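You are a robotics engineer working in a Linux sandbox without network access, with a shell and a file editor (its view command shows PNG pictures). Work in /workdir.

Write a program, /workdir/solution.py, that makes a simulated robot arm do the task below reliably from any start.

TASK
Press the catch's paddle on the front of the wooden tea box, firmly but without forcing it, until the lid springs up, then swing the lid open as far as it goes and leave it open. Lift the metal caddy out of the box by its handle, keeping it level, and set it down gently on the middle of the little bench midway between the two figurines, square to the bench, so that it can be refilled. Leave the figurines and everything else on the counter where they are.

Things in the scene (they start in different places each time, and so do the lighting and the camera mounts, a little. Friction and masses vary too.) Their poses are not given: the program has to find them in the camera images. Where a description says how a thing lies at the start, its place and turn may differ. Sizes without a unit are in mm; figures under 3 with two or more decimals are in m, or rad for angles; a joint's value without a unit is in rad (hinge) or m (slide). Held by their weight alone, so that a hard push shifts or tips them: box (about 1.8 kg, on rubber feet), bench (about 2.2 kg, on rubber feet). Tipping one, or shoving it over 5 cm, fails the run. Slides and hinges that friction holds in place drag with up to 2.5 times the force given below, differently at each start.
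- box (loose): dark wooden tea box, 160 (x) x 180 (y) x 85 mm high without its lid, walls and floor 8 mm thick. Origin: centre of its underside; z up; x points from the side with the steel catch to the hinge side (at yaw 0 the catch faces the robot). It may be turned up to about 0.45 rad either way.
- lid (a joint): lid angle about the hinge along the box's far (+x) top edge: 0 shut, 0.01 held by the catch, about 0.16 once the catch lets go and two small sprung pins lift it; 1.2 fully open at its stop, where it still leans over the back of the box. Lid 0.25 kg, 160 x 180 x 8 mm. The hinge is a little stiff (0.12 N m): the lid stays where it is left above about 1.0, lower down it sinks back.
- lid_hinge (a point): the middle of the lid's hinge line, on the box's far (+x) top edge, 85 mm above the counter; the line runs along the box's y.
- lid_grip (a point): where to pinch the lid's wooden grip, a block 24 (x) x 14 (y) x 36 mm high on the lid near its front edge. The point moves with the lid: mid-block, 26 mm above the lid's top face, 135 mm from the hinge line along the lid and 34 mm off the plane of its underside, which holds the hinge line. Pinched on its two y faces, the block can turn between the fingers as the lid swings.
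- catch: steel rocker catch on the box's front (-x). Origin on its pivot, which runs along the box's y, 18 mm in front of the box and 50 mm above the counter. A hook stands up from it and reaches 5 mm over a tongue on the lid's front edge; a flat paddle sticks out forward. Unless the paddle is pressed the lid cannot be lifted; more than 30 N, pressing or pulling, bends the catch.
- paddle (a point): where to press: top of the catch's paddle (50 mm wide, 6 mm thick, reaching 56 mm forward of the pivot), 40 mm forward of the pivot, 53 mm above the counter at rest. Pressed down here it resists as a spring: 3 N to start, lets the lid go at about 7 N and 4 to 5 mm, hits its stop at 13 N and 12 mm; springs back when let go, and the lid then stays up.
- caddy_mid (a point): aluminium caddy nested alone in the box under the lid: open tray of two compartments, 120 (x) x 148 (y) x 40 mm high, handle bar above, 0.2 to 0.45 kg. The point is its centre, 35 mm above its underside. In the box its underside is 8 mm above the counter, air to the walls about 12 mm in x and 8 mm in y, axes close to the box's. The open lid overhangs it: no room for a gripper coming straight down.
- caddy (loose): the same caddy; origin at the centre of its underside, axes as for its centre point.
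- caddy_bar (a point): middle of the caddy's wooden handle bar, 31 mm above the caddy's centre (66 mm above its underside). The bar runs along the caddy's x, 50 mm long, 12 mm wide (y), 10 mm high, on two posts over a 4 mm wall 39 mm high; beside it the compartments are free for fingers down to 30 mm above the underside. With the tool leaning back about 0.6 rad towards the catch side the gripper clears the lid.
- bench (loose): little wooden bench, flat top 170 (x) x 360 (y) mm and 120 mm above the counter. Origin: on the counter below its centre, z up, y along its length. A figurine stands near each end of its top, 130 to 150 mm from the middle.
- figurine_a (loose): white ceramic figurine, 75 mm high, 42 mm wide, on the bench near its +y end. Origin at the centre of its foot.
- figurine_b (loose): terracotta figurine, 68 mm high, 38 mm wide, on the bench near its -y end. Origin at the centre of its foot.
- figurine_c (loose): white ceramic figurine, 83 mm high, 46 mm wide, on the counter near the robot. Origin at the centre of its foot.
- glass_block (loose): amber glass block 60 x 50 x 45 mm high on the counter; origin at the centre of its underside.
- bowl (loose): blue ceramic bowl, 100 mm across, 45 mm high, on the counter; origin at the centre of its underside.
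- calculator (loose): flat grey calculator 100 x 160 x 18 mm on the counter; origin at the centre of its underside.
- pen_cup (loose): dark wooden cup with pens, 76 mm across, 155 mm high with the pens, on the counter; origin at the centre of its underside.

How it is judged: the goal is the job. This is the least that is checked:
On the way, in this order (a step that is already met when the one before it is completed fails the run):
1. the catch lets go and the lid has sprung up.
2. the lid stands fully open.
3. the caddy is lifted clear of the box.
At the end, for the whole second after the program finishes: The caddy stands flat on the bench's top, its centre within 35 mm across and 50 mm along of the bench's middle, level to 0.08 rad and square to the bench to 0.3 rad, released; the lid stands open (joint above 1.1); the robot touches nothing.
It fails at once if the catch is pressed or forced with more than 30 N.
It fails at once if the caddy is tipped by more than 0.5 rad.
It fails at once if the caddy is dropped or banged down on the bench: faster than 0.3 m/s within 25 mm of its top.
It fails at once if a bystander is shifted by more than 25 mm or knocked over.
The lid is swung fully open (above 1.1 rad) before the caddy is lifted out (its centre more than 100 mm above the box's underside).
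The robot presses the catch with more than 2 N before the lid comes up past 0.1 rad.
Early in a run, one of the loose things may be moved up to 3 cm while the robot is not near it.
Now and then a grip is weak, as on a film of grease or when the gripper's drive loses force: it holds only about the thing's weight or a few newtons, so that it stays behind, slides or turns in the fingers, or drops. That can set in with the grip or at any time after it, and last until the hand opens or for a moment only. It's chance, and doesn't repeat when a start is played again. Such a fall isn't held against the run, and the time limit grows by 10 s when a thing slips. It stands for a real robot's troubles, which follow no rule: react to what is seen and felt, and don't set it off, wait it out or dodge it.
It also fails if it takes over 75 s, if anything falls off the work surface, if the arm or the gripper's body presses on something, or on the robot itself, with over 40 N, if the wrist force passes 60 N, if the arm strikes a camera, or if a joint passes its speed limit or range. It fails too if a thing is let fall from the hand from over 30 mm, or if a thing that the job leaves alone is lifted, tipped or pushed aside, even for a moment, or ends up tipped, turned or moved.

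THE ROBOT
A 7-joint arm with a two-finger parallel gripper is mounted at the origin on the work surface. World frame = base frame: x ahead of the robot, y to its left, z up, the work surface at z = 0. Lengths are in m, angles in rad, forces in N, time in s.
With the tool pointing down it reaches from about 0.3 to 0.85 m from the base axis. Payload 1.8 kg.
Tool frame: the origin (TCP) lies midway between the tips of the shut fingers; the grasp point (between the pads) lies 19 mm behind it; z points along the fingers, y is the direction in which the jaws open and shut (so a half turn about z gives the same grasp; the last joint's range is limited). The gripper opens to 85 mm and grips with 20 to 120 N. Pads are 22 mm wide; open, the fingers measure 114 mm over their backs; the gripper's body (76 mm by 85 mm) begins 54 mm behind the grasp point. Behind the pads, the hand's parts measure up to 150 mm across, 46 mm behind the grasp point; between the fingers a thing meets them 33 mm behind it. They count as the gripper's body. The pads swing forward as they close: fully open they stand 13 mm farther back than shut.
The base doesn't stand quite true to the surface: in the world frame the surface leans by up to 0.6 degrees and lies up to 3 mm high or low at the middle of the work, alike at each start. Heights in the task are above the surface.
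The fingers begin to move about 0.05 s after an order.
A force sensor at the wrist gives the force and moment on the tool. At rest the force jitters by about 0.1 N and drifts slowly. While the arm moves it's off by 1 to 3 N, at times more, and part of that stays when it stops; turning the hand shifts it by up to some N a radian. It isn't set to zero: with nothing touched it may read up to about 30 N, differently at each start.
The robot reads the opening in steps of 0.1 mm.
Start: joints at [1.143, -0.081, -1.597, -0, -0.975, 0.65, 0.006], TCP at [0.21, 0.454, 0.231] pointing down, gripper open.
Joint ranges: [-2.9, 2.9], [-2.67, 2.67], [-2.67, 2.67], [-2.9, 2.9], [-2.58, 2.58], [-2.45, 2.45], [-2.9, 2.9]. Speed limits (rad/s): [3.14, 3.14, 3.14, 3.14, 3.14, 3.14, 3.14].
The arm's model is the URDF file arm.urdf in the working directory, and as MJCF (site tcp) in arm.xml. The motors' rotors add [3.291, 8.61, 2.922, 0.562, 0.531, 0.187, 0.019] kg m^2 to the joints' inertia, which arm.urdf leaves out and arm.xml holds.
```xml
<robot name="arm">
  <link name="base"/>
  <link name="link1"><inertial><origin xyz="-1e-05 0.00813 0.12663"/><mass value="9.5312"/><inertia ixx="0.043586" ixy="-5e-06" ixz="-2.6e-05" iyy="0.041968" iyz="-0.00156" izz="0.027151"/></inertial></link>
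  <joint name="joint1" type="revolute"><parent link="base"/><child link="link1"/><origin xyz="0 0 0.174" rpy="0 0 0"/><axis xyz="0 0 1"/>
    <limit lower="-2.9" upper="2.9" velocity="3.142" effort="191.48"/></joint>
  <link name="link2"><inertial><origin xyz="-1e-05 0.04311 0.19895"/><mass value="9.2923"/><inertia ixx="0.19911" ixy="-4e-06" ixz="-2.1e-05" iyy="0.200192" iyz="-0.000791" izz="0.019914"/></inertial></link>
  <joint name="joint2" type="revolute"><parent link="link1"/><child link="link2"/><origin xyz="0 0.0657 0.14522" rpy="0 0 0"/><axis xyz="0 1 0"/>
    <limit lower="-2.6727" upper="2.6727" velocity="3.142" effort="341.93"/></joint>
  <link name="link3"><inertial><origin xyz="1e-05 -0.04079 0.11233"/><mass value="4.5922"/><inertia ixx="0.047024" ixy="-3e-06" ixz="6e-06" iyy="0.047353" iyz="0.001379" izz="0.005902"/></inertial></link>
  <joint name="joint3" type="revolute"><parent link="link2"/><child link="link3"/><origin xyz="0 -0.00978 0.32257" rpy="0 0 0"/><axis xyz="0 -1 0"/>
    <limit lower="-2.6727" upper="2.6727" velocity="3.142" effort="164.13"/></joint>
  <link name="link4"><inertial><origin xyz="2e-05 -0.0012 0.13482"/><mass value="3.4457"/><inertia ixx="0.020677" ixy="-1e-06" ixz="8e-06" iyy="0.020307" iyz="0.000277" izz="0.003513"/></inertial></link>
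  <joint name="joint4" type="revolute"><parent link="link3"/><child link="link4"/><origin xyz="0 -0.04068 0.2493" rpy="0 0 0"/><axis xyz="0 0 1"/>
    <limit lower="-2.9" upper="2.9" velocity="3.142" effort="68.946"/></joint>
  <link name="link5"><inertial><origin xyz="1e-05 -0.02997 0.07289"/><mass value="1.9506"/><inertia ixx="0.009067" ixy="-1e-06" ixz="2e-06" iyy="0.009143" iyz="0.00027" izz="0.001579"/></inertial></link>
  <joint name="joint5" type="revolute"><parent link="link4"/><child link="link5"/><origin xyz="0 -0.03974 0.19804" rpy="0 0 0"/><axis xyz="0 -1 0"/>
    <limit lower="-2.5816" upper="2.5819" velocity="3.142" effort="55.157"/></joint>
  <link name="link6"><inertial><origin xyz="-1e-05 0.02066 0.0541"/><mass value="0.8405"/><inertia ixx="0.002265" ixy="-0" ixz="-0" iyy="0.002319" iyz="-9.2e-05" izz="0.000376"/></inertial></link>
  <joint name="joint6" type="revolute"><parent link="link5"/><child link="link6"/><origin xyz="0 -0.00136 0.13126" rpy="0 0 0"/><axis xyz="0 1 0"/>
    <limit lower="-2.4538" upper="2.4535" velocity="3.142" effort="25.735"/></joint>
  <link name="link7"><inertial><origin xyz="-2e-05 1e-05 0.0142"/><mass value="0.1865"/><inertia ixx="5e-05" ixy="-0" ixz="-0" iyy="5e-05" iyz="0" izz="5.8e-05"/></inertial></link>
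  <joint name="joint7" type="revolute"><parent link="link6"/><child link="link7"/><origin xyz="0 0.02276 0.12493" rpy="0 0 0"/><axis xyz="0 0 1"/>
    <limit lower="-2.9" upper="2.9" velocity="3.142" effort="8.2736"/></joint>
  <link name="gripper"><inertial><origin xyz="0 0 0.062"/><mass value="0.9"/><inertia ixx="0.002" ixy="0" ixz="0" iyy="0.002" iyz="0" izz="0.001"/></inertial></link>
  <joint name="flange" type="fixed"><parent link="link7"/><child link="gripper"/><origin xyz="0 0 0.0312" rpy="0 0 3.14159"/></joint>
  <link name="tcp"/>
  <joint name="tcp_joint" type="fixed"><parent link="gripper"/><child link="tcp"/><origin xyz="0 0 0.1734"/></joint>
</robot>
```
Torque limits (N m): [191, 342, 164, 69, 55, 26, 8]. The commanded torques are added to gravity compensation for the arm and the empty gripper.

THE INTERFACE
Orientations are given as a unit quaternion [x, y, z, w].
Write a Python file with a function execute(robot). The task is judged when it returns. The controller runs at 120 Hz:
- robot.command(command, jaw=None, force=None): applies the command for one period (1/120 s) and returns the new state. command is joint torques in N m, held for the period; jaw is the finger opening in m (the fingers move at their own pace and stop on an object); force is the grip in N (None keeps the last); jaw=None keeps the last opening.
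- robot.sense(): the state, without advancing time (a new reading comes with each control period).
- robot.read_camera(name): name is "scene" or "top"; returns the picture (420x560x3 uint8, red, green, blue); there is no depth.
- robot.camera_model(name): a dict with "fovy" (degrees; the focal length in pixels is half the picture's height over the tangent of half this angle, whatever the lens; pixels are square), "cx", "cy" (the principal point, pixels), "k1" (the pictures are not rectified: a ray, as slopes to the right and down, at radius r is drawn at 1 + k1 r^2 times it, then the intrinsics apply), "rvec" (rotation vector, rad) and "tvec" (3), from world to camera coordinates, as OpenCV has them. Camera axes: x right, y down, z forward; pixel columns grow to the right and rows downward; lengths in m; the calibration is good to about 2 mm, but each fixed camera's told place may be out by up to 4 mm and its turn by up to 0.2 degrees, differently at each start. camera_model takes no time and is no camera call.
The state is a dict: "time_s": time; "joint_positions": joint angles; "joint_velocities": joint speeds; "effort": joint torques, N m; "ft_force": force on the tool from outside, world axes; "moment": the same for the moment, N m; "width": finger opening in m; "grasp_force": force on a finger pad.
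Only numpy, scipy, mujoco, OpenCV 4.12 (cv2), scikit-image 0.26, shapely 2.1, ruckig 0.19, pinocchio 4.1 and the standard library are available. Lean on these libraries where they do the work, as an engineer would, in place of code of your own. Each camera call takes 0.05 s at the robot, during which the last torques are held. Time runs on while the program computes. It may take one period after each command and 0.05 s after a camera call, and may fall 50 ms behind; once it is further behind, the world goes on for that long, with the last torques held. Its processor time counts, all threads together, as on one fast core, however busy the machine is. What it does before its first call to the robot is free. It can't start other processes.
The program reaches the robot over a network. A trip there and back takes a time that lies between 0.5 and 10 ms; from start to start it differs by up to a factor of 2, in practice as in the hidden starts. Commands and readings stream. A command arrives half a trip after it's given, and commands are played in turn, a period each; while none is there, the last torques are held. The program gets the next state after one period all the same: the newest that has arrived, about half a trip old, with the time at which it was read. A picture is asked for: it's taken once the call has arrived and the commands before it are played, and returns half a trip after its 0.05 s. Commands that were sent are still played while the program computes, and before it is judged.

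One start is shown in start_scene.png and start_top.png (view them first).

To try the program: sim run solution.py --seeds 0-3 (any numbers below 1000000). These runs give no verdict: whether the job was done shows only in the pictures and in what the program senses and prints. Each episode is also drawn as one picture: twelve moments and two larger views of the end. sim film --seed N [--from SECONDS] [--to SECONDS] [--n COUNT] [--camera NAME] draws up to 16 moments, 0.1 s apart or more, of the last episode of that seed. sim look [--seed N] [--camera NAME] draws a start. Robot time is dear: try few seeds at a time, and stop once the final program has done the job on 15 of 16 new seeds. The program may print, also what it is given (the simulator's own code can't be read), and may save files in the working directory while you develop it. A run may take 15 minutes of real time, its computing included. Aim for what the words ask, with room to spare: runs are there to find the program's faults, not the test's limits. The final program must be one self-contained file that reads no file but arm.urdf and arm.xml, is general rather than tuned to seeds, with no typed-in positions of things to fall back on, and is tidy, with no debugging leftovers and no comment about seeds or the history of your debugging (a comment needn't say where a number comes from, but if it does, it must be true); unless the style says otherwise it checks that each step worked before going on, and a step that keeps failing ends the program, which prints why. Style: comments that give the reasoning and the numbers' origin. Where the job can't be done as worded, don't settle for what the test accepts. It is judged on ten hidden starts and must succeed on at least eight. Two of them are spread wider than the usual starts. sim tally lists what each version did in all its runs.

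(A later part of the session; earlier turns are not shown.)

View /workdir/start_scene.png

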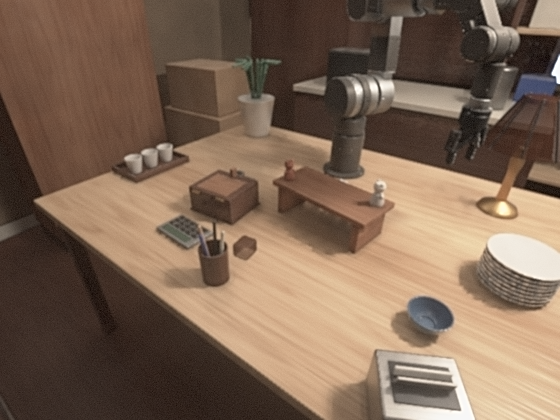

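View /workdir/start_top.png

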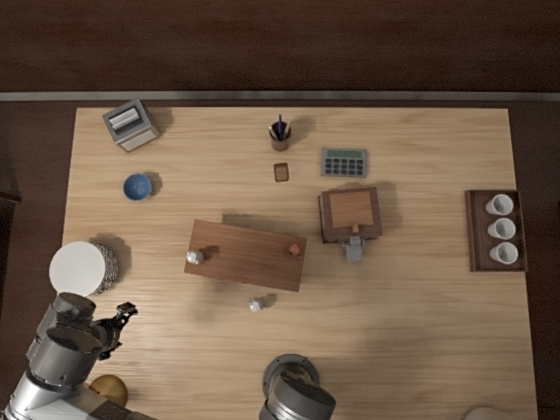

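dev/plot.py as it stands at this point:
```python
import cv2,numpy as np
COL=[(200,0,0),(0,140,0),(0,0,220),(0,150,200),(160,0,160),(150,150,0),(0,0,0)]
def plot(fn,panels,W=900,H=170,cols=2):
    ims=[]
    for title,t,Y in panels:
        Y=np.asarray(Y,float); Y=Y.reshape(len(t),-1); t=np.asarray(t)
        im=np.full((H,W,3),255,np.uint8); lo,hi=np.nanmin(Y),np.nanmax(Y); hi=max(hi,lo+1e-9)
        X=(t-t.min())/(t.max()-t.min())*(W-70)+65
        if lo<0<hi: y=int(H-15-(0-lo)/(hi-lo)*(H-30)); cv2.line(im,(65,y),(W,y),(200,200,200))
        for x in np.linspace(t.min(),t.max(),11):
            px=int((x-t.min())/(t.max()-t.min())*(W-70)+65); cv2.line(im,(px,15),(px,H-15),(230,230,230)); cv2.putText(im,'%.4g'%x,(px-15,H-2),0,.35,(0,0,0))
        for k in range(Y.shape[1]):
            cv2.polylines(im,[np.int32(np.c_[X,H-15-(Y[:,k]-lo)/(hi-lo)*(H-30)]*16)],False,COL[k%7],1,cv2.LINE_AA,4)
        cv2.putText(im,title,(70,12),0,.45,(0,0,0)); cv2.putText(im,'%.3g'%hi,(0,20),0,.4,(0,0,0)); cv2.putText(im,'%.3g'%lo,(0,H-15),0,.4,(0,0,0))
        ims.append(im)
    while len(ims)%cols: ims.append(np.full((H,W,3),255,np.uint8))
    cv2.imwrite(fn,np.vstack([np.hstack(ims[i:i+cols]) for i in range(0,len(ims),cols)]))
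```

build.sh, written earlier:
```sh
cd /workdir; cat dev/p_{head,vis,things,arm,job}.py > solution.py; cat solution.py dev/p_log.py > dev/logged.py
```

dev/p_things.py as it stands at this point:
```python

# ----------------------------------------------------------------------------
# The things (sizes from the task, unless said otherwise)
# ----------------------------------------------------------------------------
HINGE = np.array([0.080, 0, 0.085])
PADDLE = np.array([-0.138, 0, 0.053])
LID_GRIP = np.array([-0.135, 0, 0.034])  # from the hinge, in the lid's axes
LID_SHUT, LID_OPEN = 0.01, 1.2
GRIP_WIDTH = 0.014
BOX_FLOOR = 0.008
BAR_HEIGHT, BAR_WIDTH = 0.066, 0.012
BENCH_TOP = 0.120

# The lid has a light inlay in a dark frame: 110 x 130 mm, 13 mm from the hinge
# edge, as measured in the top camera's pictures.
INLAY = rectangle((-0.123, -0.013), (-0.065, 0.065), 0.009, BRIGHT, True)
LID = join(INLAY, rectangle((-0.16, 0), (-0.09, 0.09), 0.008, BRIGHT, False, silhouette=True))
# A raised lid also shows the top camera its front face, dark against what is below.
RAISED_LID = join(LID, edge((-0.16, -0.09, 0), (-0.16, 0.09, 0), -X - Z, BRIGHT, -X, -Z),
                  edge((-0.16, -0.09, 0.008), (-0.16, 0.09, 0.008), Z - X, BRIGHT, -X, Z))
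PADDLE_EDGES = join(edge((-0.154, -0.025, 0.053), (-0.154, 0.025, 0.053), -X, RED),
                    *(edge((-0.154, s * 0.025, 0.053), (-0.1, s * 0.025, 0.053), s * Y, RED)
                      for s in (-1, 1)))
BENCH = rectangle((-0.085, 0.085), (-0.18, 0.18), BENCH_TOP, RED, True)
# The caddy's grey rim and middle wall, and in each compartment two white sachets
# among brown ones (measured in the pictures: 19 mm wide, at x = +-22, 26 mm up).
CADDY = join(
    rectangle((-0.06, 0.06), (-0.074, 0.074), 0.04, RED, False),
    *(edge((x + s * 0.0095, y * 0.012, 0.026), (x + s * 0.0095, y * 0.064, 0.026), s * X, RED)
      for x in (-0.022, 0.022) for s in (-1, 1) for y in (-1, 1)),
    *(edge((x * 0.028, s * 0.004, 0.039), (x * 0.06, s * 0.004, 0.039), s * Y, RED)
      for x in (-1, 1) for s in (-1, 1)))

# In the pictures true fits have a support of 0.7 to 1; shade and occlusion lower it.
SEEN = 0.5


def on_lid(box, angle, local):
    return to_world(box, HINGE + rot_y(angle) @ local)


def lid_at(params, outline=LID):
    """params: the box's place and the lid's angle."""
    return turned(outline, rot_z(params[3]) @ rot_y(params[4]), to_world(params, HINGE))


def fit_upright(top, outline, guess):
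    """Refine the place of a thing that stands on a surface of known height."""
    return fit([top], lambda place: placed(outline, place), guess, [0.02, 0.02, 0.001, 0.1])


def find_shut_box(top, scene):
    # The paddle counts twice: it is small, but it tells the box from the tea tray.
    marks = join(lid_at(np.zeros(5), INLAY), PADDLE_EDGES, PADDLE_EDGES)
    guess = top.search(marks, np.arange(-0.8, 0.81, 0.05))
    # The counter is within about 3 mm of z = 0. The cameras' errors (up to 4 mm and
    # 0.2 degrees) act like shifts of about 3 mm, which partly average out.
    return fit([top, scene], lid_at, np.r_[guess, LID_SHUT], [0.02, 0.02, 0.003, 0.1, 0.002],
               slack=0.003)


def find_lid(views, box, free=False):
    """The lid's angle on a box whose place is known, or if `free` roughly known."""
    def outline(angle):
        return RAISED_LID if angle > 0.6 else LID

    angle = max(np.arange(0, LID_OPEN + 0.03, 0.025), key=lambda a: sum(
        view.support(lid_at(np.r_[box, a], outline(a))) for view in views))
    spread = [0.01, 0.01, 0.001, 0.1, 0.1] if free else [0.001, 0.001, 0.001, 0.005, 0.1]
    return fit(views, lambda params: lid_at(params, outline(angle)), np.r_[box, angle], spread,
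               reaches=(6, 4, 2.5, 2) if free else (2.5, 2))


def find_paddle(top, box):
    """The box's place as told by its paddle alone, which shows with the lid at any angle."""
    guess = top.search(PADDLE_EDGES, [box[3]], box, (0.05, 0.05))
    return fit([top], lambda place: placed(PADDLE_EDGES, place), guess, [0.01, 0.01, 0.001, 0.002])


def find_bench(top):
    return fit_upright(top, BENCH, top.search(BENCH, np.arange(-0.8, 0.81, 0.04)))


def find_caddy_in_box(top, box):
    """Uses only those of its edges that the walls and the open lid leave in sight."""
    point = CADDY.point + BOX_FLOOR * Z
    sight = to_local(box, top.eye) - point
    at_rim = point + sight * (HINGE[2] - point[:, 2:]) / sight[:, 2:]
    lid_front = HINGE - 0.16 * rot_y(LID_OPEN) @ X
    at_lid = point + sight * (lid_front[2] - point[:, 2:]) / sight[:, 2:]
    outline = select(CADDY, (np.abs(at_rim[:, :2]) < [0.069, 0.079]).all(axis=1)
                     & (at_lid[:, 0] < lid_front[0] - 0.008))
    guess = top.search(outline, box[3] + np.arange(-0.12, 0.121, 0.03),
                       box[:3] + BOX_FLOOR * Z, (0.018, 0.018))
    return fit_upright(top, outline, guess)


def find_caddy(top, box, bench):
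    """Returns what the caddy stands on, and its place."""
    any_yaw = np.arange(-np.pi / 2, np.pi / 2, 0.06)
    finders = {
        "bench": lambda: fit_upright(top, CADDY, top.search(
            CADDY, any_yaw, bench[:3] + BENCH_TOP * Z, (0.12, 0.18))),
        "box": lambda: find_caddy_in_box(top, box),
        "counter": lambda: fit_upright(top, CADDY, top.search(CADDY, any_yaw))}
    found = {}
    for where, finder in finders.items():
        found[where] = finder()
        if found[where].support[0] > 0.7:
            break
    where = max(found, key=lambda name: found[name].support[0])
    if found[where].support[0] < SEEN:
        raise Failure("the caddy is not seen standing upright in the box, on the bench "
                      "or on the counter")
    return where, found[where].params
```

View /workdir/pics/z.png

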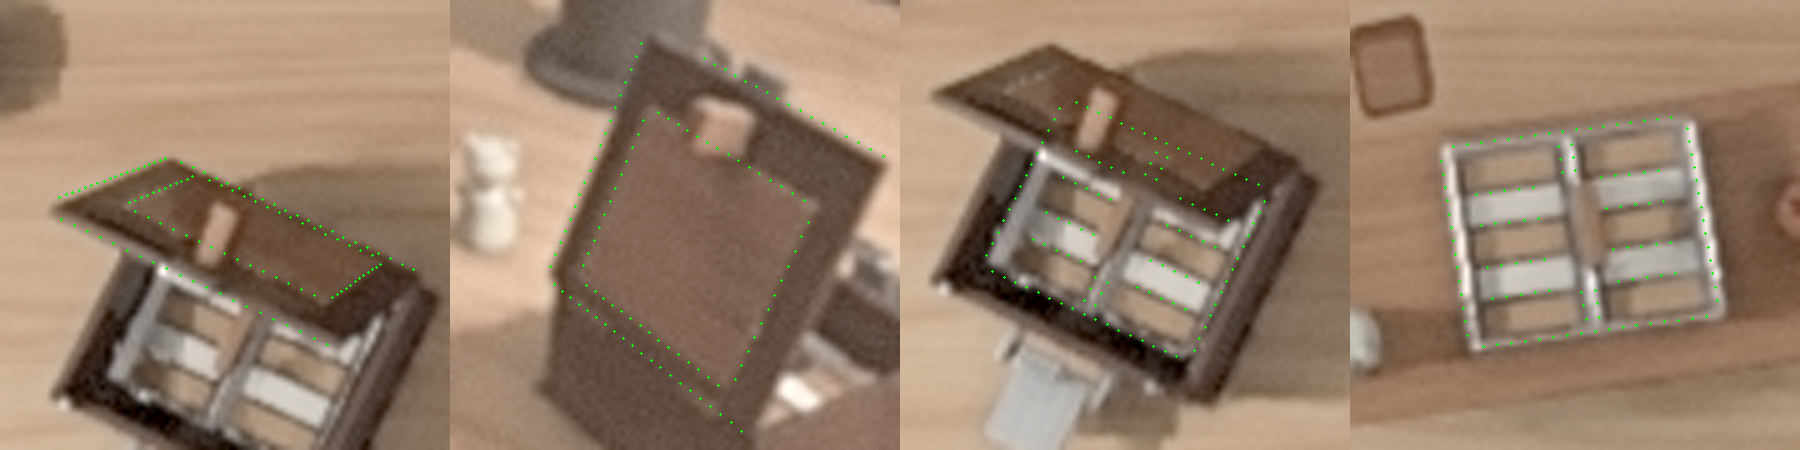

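```bash
cd /workdir; python - <<'E'
s=open('dev/p_things.py').read()
a=s.index("    found = {}\n")
s=s[:a]+'''    best, best_support = None, SEEN
    for where, finder in finders.items():
        found = finder()
        # Seen from above, a caddy fits roughly at a wrong height too; but it cannot
        # stand on the counter where the box or the bench is, nor beside the bench's top.
        over_bench = (np.abs(to_local(bench, found.params[:3])[:2]) < [0.085, 0.18]).all()
        over_box = (np.abs(to_local(box, found.params[:3])[:2]) < [0.08, 0.09]).all()
        if (over_bench, over_box) == (where == "bench", where == "box") \\
                and found.support[0] > best_support:
            best, best_support = (where, found.params), found.support[0]
        if best_support > 0.7:
            break
    if best is None:
        raise Failure("the caddy is not seen standing upright in the box, on the bench "
                      "or on the counter")
    return best
'''
open('dev/p_things.py','w').write(s)
E
bash dev/build.sh; sim run dev/logged.py --seeds 0-3
```

```text
seed 0: ran (38.0 s, 0.5 s of it while the program computed)
  peaks (forces smoothed over 0.04 s; joint_speed as a share of its limit): {'wrist_N': 12.49, 'joint_speed': 0.49}
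  printed:
      0.1 s  box at [ 0.439  0.288  0.001 -0.435], support [0.92 0.86]
      6.3 s  pressed the paddle with 11.7 N, 8 mm deep, met -4.6 mm from where it was seen
      7.1 s  lid at 0.14, support [0.94]
     15.5 s  swung the lid: felt the stop at 1.21
     17.8 s  lid at 1.21, support [0.73 0.7 ]
     17.8 s  caddy (box): +1 mm across, +2 mm along, turned +0.02 from the middle of the box
     33.3 s  set the caddy down
     36.2 s  lid at 1.20, support [0.64 0.72]
     36.2 s  caddy (bench): +3 mm across, +1 mm along, turned -0.00 from the middle of the bench
     36.2 s  done: the caddy stands on the middle of the bench and the lid is open
    /workdir/data/r_65418.pkl
seed 1: ran (38.14 s, 0.49 s of it while the program computed)
  peaks (forces smoothed over 0.04 s; joint_speed as a share of its limit): {'wrist_N': 13.09, 'joint_speed': 0.49}
  printed:
      0.1 s  box at [ 0.575 -0.314 -0.002  0.399], support [0.85 0.92]
      6.6 s  pressed the paddle with 11.9 N, 8 mm deep, met +1.7 mm from where it was seen
      7.4 s  lid at 0.16, support [0.81]
     15.9 s  swung the lid: felt the stop at 1.22
     18.4 s  lid at 1.20, support [0.72 0.59]
     18.4 s  caddy (box): -4 mm across, -2 mm along, turned -0.01 from the middle of the box
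     33.5 s  set the caddy down
     36.3 s  lid at 1.20, support [0.66 0.59]
     36.3 s  caddy (bench): +2 mm across, -1 mm along, turned +0.01 from the middle of the bench
     36.3 s  done: the caddy stands on the middle of the bench and the lid is open
    /workdir/data/r_44987.pkl
seed 2: ran (35.64 s, 0.51 s of it while the program computed)
  peaks (forces smoothed over 0.04 s; joint_speed as a share of its limit): {'wrist_N': 13.53, 'joint_speed': 0.44}
  printed:
      0.1 s  box at [ 0.525  0.143 -0.001 -0.361], support [0.96 0.86]
      5.6 s  pressed the paddle with 12.2 N, 8 mm deep, met -1.4 mm from where it was seen
      6.4 s  lid at 0.14, support [0.95]
     14.6 s  swung the lid: felt the stop at 1.20
     17.2 s  lid at 1.20, support [0.57 0.79]
     17.2 s  caddy (box): -0 mm across, -1 mm along, turned -0.00 from the middle of the box
     30.9 s  set the caddy down
     33.8 s  lid at 1.20, support [0.5 0.8]
     33.8 s  caddy (bench): +3 mm across, +2 mm along, turned +0.00 from the middle of the bench
     33.8 s  done: the caddy stands on the middle of the bench and the lid is open
    /workdir/data/r_41806.pkl
seed 3: ran (38.48 s, 0.44 s of it while the program computed)
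  peaks (forces smoothed over 0.04 s; joint_speed as a share of its limit): {'wrist_N': 12.53, 'joint_speed': 0.49}
  printed:
      0.1 s  box at [ 0.492 -0.319  0.     0.074], support [0.91 0.93]
      6.9 s  pressed the paddle with 11.6 N, 8 mm deep, met -1.5 mm from where it was seen
      7.7 s  lid at 0.15, support [0.93]
     16.3 s  swung the lid: felt the stop at 1.23
     18.7 s  lid at 1.20, support [0.67 0.68]
     18.7 s  caddy (box): -3 mm across, -5 mm along, turned -0.00 from the middle of the box
     33.7 s  set the caddy down
     36.7 s  lid at 1.20, support [0.62 0.66]
     36.7 s  caddy (bench): +2 mm across, -3 mm along, turned -0.01 from the middle of the bench
     36.7 s  done: the caddy stands on the middle of the bench and the lid is open
    /workdir/data/r_91892.pkl
seed 0 drawn, picture: /workdir/pics/film_10_0.png
seed 1 drawn, picture: /workdir/pics/film_10_1.png
seed 2 drawn, picture: /workdir/pics/film_10_2.png
seed 3 drawn, picture: /workdir/pics/film_10_3.png
4 run
```

```bash
cd /workdir; cat > dev/forces.py <<'E'
import sys,pickle; sys.path.insert(0,'dev')
import numpy as np; from plot import plot
P=[]
for fn in sys.argv[1:]:
    L=pickle.load(open(fn,'rb'))['L']; A={k:np.array([l[k] for l in L]) for k in L[0]}; t=A['time_s']; y=A['pose'][:,3]; F=A['F']
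    F=np.c_[np.cos(y)*F[:,0]+np.sin(y)*F[:,1],-np.sin(y)*F[:,0]+np.cos(y)*F[:,1],F[:,2],A['pose'][:,2]*30,A['width'].clip(0,.04)*100]
    P.append((fn+' F(tool heading) z width',t,F))
plot('pics/p.png',P,W=1900,H=280,cols=1)
E
python dev/forces.py data/r_{65418,44987,41806,91892}.pkl
```

View /workdir/pics/p.png

View /workdir/pics/film_10_2.png

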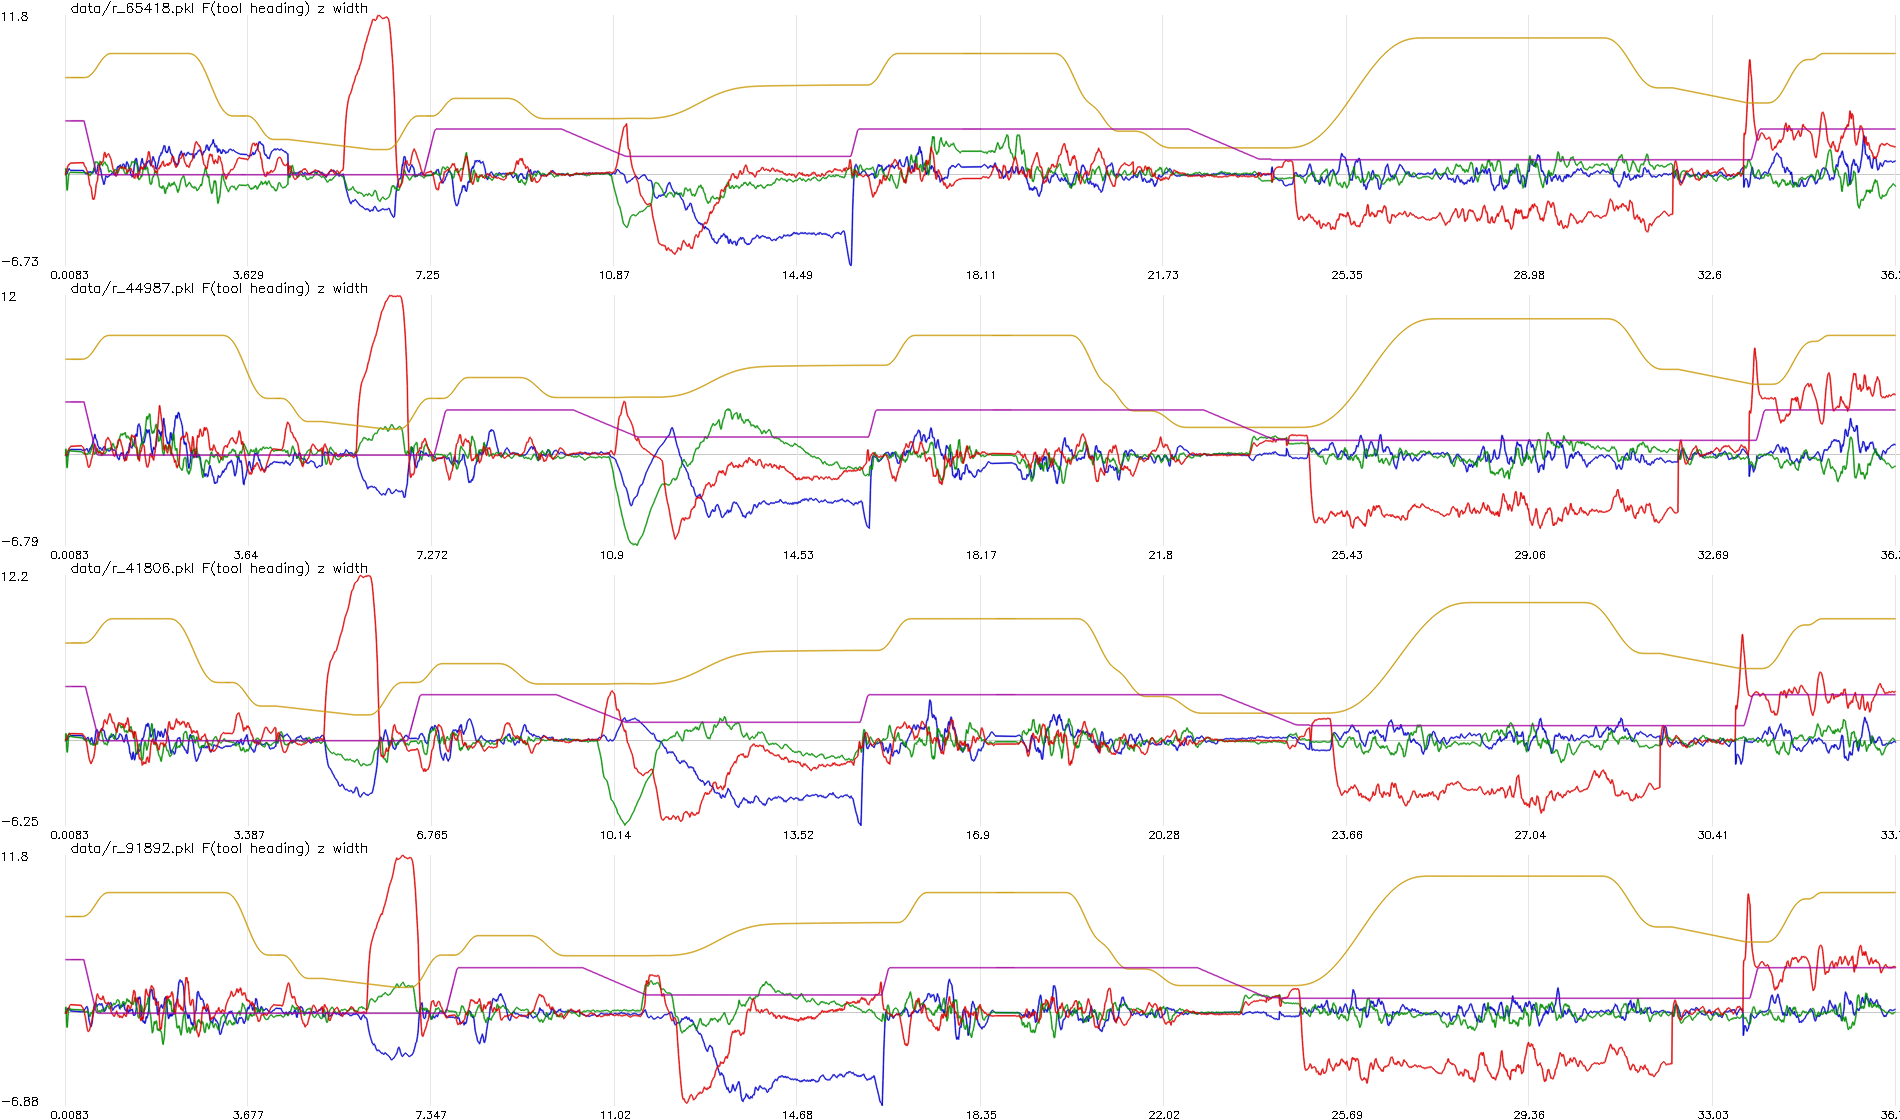

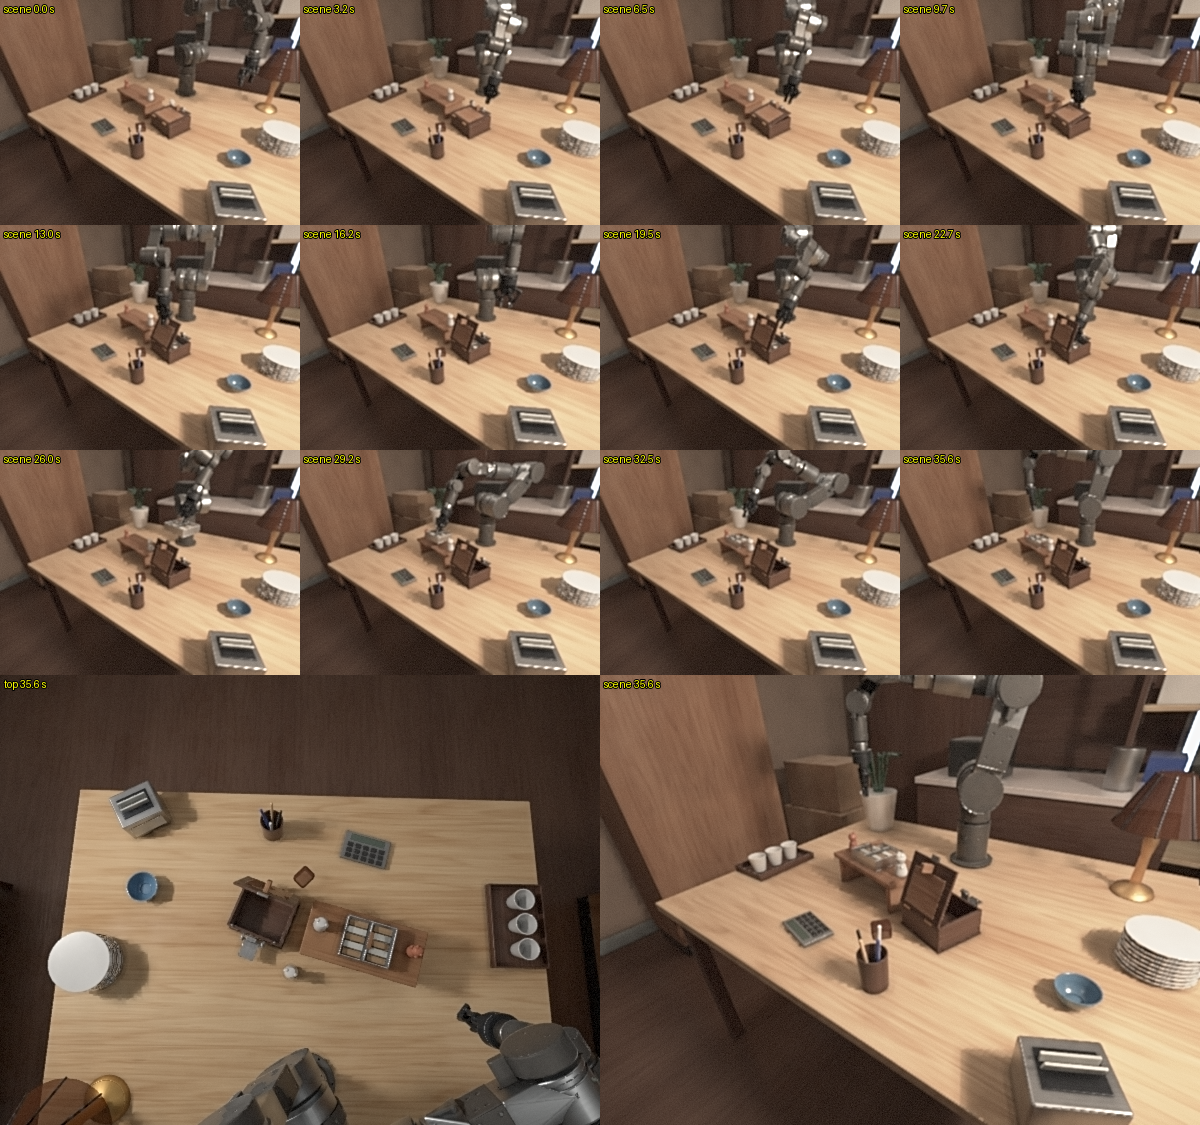

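```bash
cd /workdir; sim run dev/logged.py --seeds 4-9
```

```text
seed 4: ran (36.48 s, 0.48 s of it while the program computed)
  peaks (forces smoothed over 0.04 s; joint_speed as a share of its limit): {'wrist_N': 12.77, 'joint_speed': 0.48}
  printed:
      0.1 s  box at [ 0.61   0.11  -0.001 -0.377], support [0.9  0.89]
      5.8 s  pressed the paddle with 12.0 N, 10 mm deep, met -0.8 mm from where it was seen
      6.6 s  lid at 0.15, support [0.89]
     15.3 s  swung the lid: felt the stop at 1.23
     18.0 s  lid at 1.23, support [0.6  0.66]
     18.0 s  caddy (box): +0 mm across, +1 mm along, turned -0.00 from the middle of the box
     31.9 s  set the caddy down
     34.7 s  lid at 1.23, support [0.57 0.64]
     34.7 s  caddy (bench): +2 mm across, +3 mm along, turned -0.01 from the middle of the bench
     34.7 s  done: the caddy stands on the middle of the bench and the lid is open
    /workdir/data/r_68529.pkl
seed 5: ran (37.13 s, 0.48 s of it while the program computed)
  peaks (forces smoothed over 0.04 s; joint_speed as a share of its limit): {'wrist_N': 13.14, 'joint_speed': 0.49}
  printed:
      0.1 s  box at [ 0.494 -0.3    0.    -0.193], support [0.95 0.85]
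      6.8 s  pressed the paddle with 12.1 N, 9 mm deep, met -1.7 mm from where it was seen
      7.6 s  lid at 0.16, support [0.9]
     16.4 s  swung the lid: felt the stop at 1.24
     18.7 s  lid at 1.18, support [0.76 0.69]
     18.7 s  caddy (box): +3 mm across, -4 mm along, turned +0.00 from the middle of the box
     32.2 s  set the caddy down
     35.3 s  lid at 1.20, support [0.29 0.69]
     35.3 s  caddy (bench): +2 mm across, -3 mm along, turned -0.01 from the middle of the bench
     35.3 s  done: the caddy stands on the middle of the bench and the lid is open
    /workdir/data/r_00860.pkl
seed 6: ran (36.08 s, 0.43 s of it while the program computed)
  peaks (forces smoothed over 0.04 s; joint_speed as a share of its limit): {'wrist_N': 12.29, 'joint_speed': 0.47}
  printed:
      0.1 s  box at [ 0.466  0.276 -0.002 -0.11 ], support [0.85 0.89]
      5.7 s  pressed the paddle with 11.8 N, 9 mm deep, met -1.3 mm from where it was seen
      6.5 s  lid at 0.14, support [0.97]
     15.1 s  swung the lid: felt the stop at 1.22
     17.4 s  lid at 1.23, support [0.56 0.8 ]
     17.4 s  caddy (box): -3 mm across, -3 mm along, turned -0.02 from the middle of the box
     31.5 s  set the caddy down
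     34.3 s  lid at 1.23, support [0.57 0.79]
     34.3 s  caddy (bench): +5 mm across, +1 mm along, turned +0.01 from the middle of the bench
     34.3 s  done: the caddy stands on the middle of the bench and the lid is open
    /workdir/data/r_24279.pkl
seed 7: ran (36.14 s, 0.45 s of it while the program computed)
  peaks (forces smoothed over 0.04 s; joint_speed as a share of its limit): {'wrist_N': 12.92, 'joint_speed': 0.45}
  printed:
      0.1 s  box at [ 0.543 -0.165  0.001 -0.245], support [0.94 0.87]
      6.3 s  pressed the paddle with 11.7 N, 10 mm deep, met -2.1 mm from where it was seen
      7.1 s  lid at 0.14, support [0.91]
     15.9 s  swung the lid: felt the stop at 1.23
     18.4 s  lid at 1.23, support [0.77 0.66]
     18.4 s  caddy (box): +2 mm across, -1 mm along, turned -0.01 from the middle of the box
     31.5 s  set the caddy down
     34.4 s  lid at 1.23, support [0.78 0.67]
     34.4 s  caddy (bench): -1 mm across, -0 mm along, turned +0.00 from the middle of the bench
     34.4 s  done: the caddy stands on the middle of the bench and the lid is open
    /workdir/data/r_78727.pkl
seed 8: ran (44.61 s, 0.53 s of it while the program computed)
  peaks (forces smoothed over 0.04 s; joint_speed as a share of its limit): {'wrist_N': 13.05, 'joint_speed': 0.47}
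  printed:
      0.1 s  box at [ 0.521  0.264 -0.003  0.26 ], support [0.91 0.96]
      5.4 s  pressed the paddle with 11.8 N, 9 mm deep, met +0.2 mm from where it was seen
      6.2 s  lid at 0.13, support [0.96]
     14.7 s  swung the lid: felt the stop at 1.21
     17.1 s  lid at 1.18, support [0.76 0.84]
     17.1 s  caddy (box): -1 mm across, -2 mm along, turned -0.00 from the middle of the box
     30.3 s  set the caddy down
     33.1 s  lid at 1.08, support [0.45 0.84]
     40.4 s  swung the lid: felt the stop at 1.11
     42.8 s  lid at 1.19, support [0.19 0.83]
     42.8 s  caddy (bench): +1 mm across, +1 mm along, turned -0.00 from the middle of the bench
     42.8 s  done: the caddy stands on the middle of the bench and the lid is open
    /workdir/data/r_46793.pkl
seed 9: ran (36.37 s, 0.44 s of it while the program computed)
  peaks (forces smoothed over 0.04 s; joint_speed as a share of its limit): {'wrist_N': 13.18, 'joint_speed': 0.47}
  printed:
      0.1 s  box at [ 0.506 -0.276  0.     0.246], support [0.78 0.94]
      6.7 s  pressed the paddle with 12.0 N, 7 mm deep, met -1.3 mm from where it was seen
      7.5 s  lid at 0.14, support [0.94]
     15.8 s  swung the lid: felt the stop at 1.20
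     18.2 s  lid at 1.20, support [0.68 0.61]
     18.2 s  caddy (box): -1 mm across, -6 mm along, turned -0.03 from the middle of the box
     31.6 s  set the caddy down
     34.6 s  lid at 1.20, support [0.66 0.65]
     34.6 s  caddy (bench): +1 mm across, -2 mm along, turned -0.01 from the middle of the bench
     34.6 s  done: the caddy stands on the middle of the bench and the lid is open
    /workdir/data/r_84787.pkl
seed 4 drawn, picture: /workdir/pics/film_16_4.png
seed 5 drawn, picture: /workdir/pics/film_16_5.png
seed 6 drawn, picture: /workdir/pics/film_16_6.png
seed 7 drawn, picture: /workdir/pics/film_16_7.png
seed 8 drawn, picture: /workdir/pics/film_16_8.png
seed 9 drawn, picture: /workdir/pics/film_16_9.png
6 run
```

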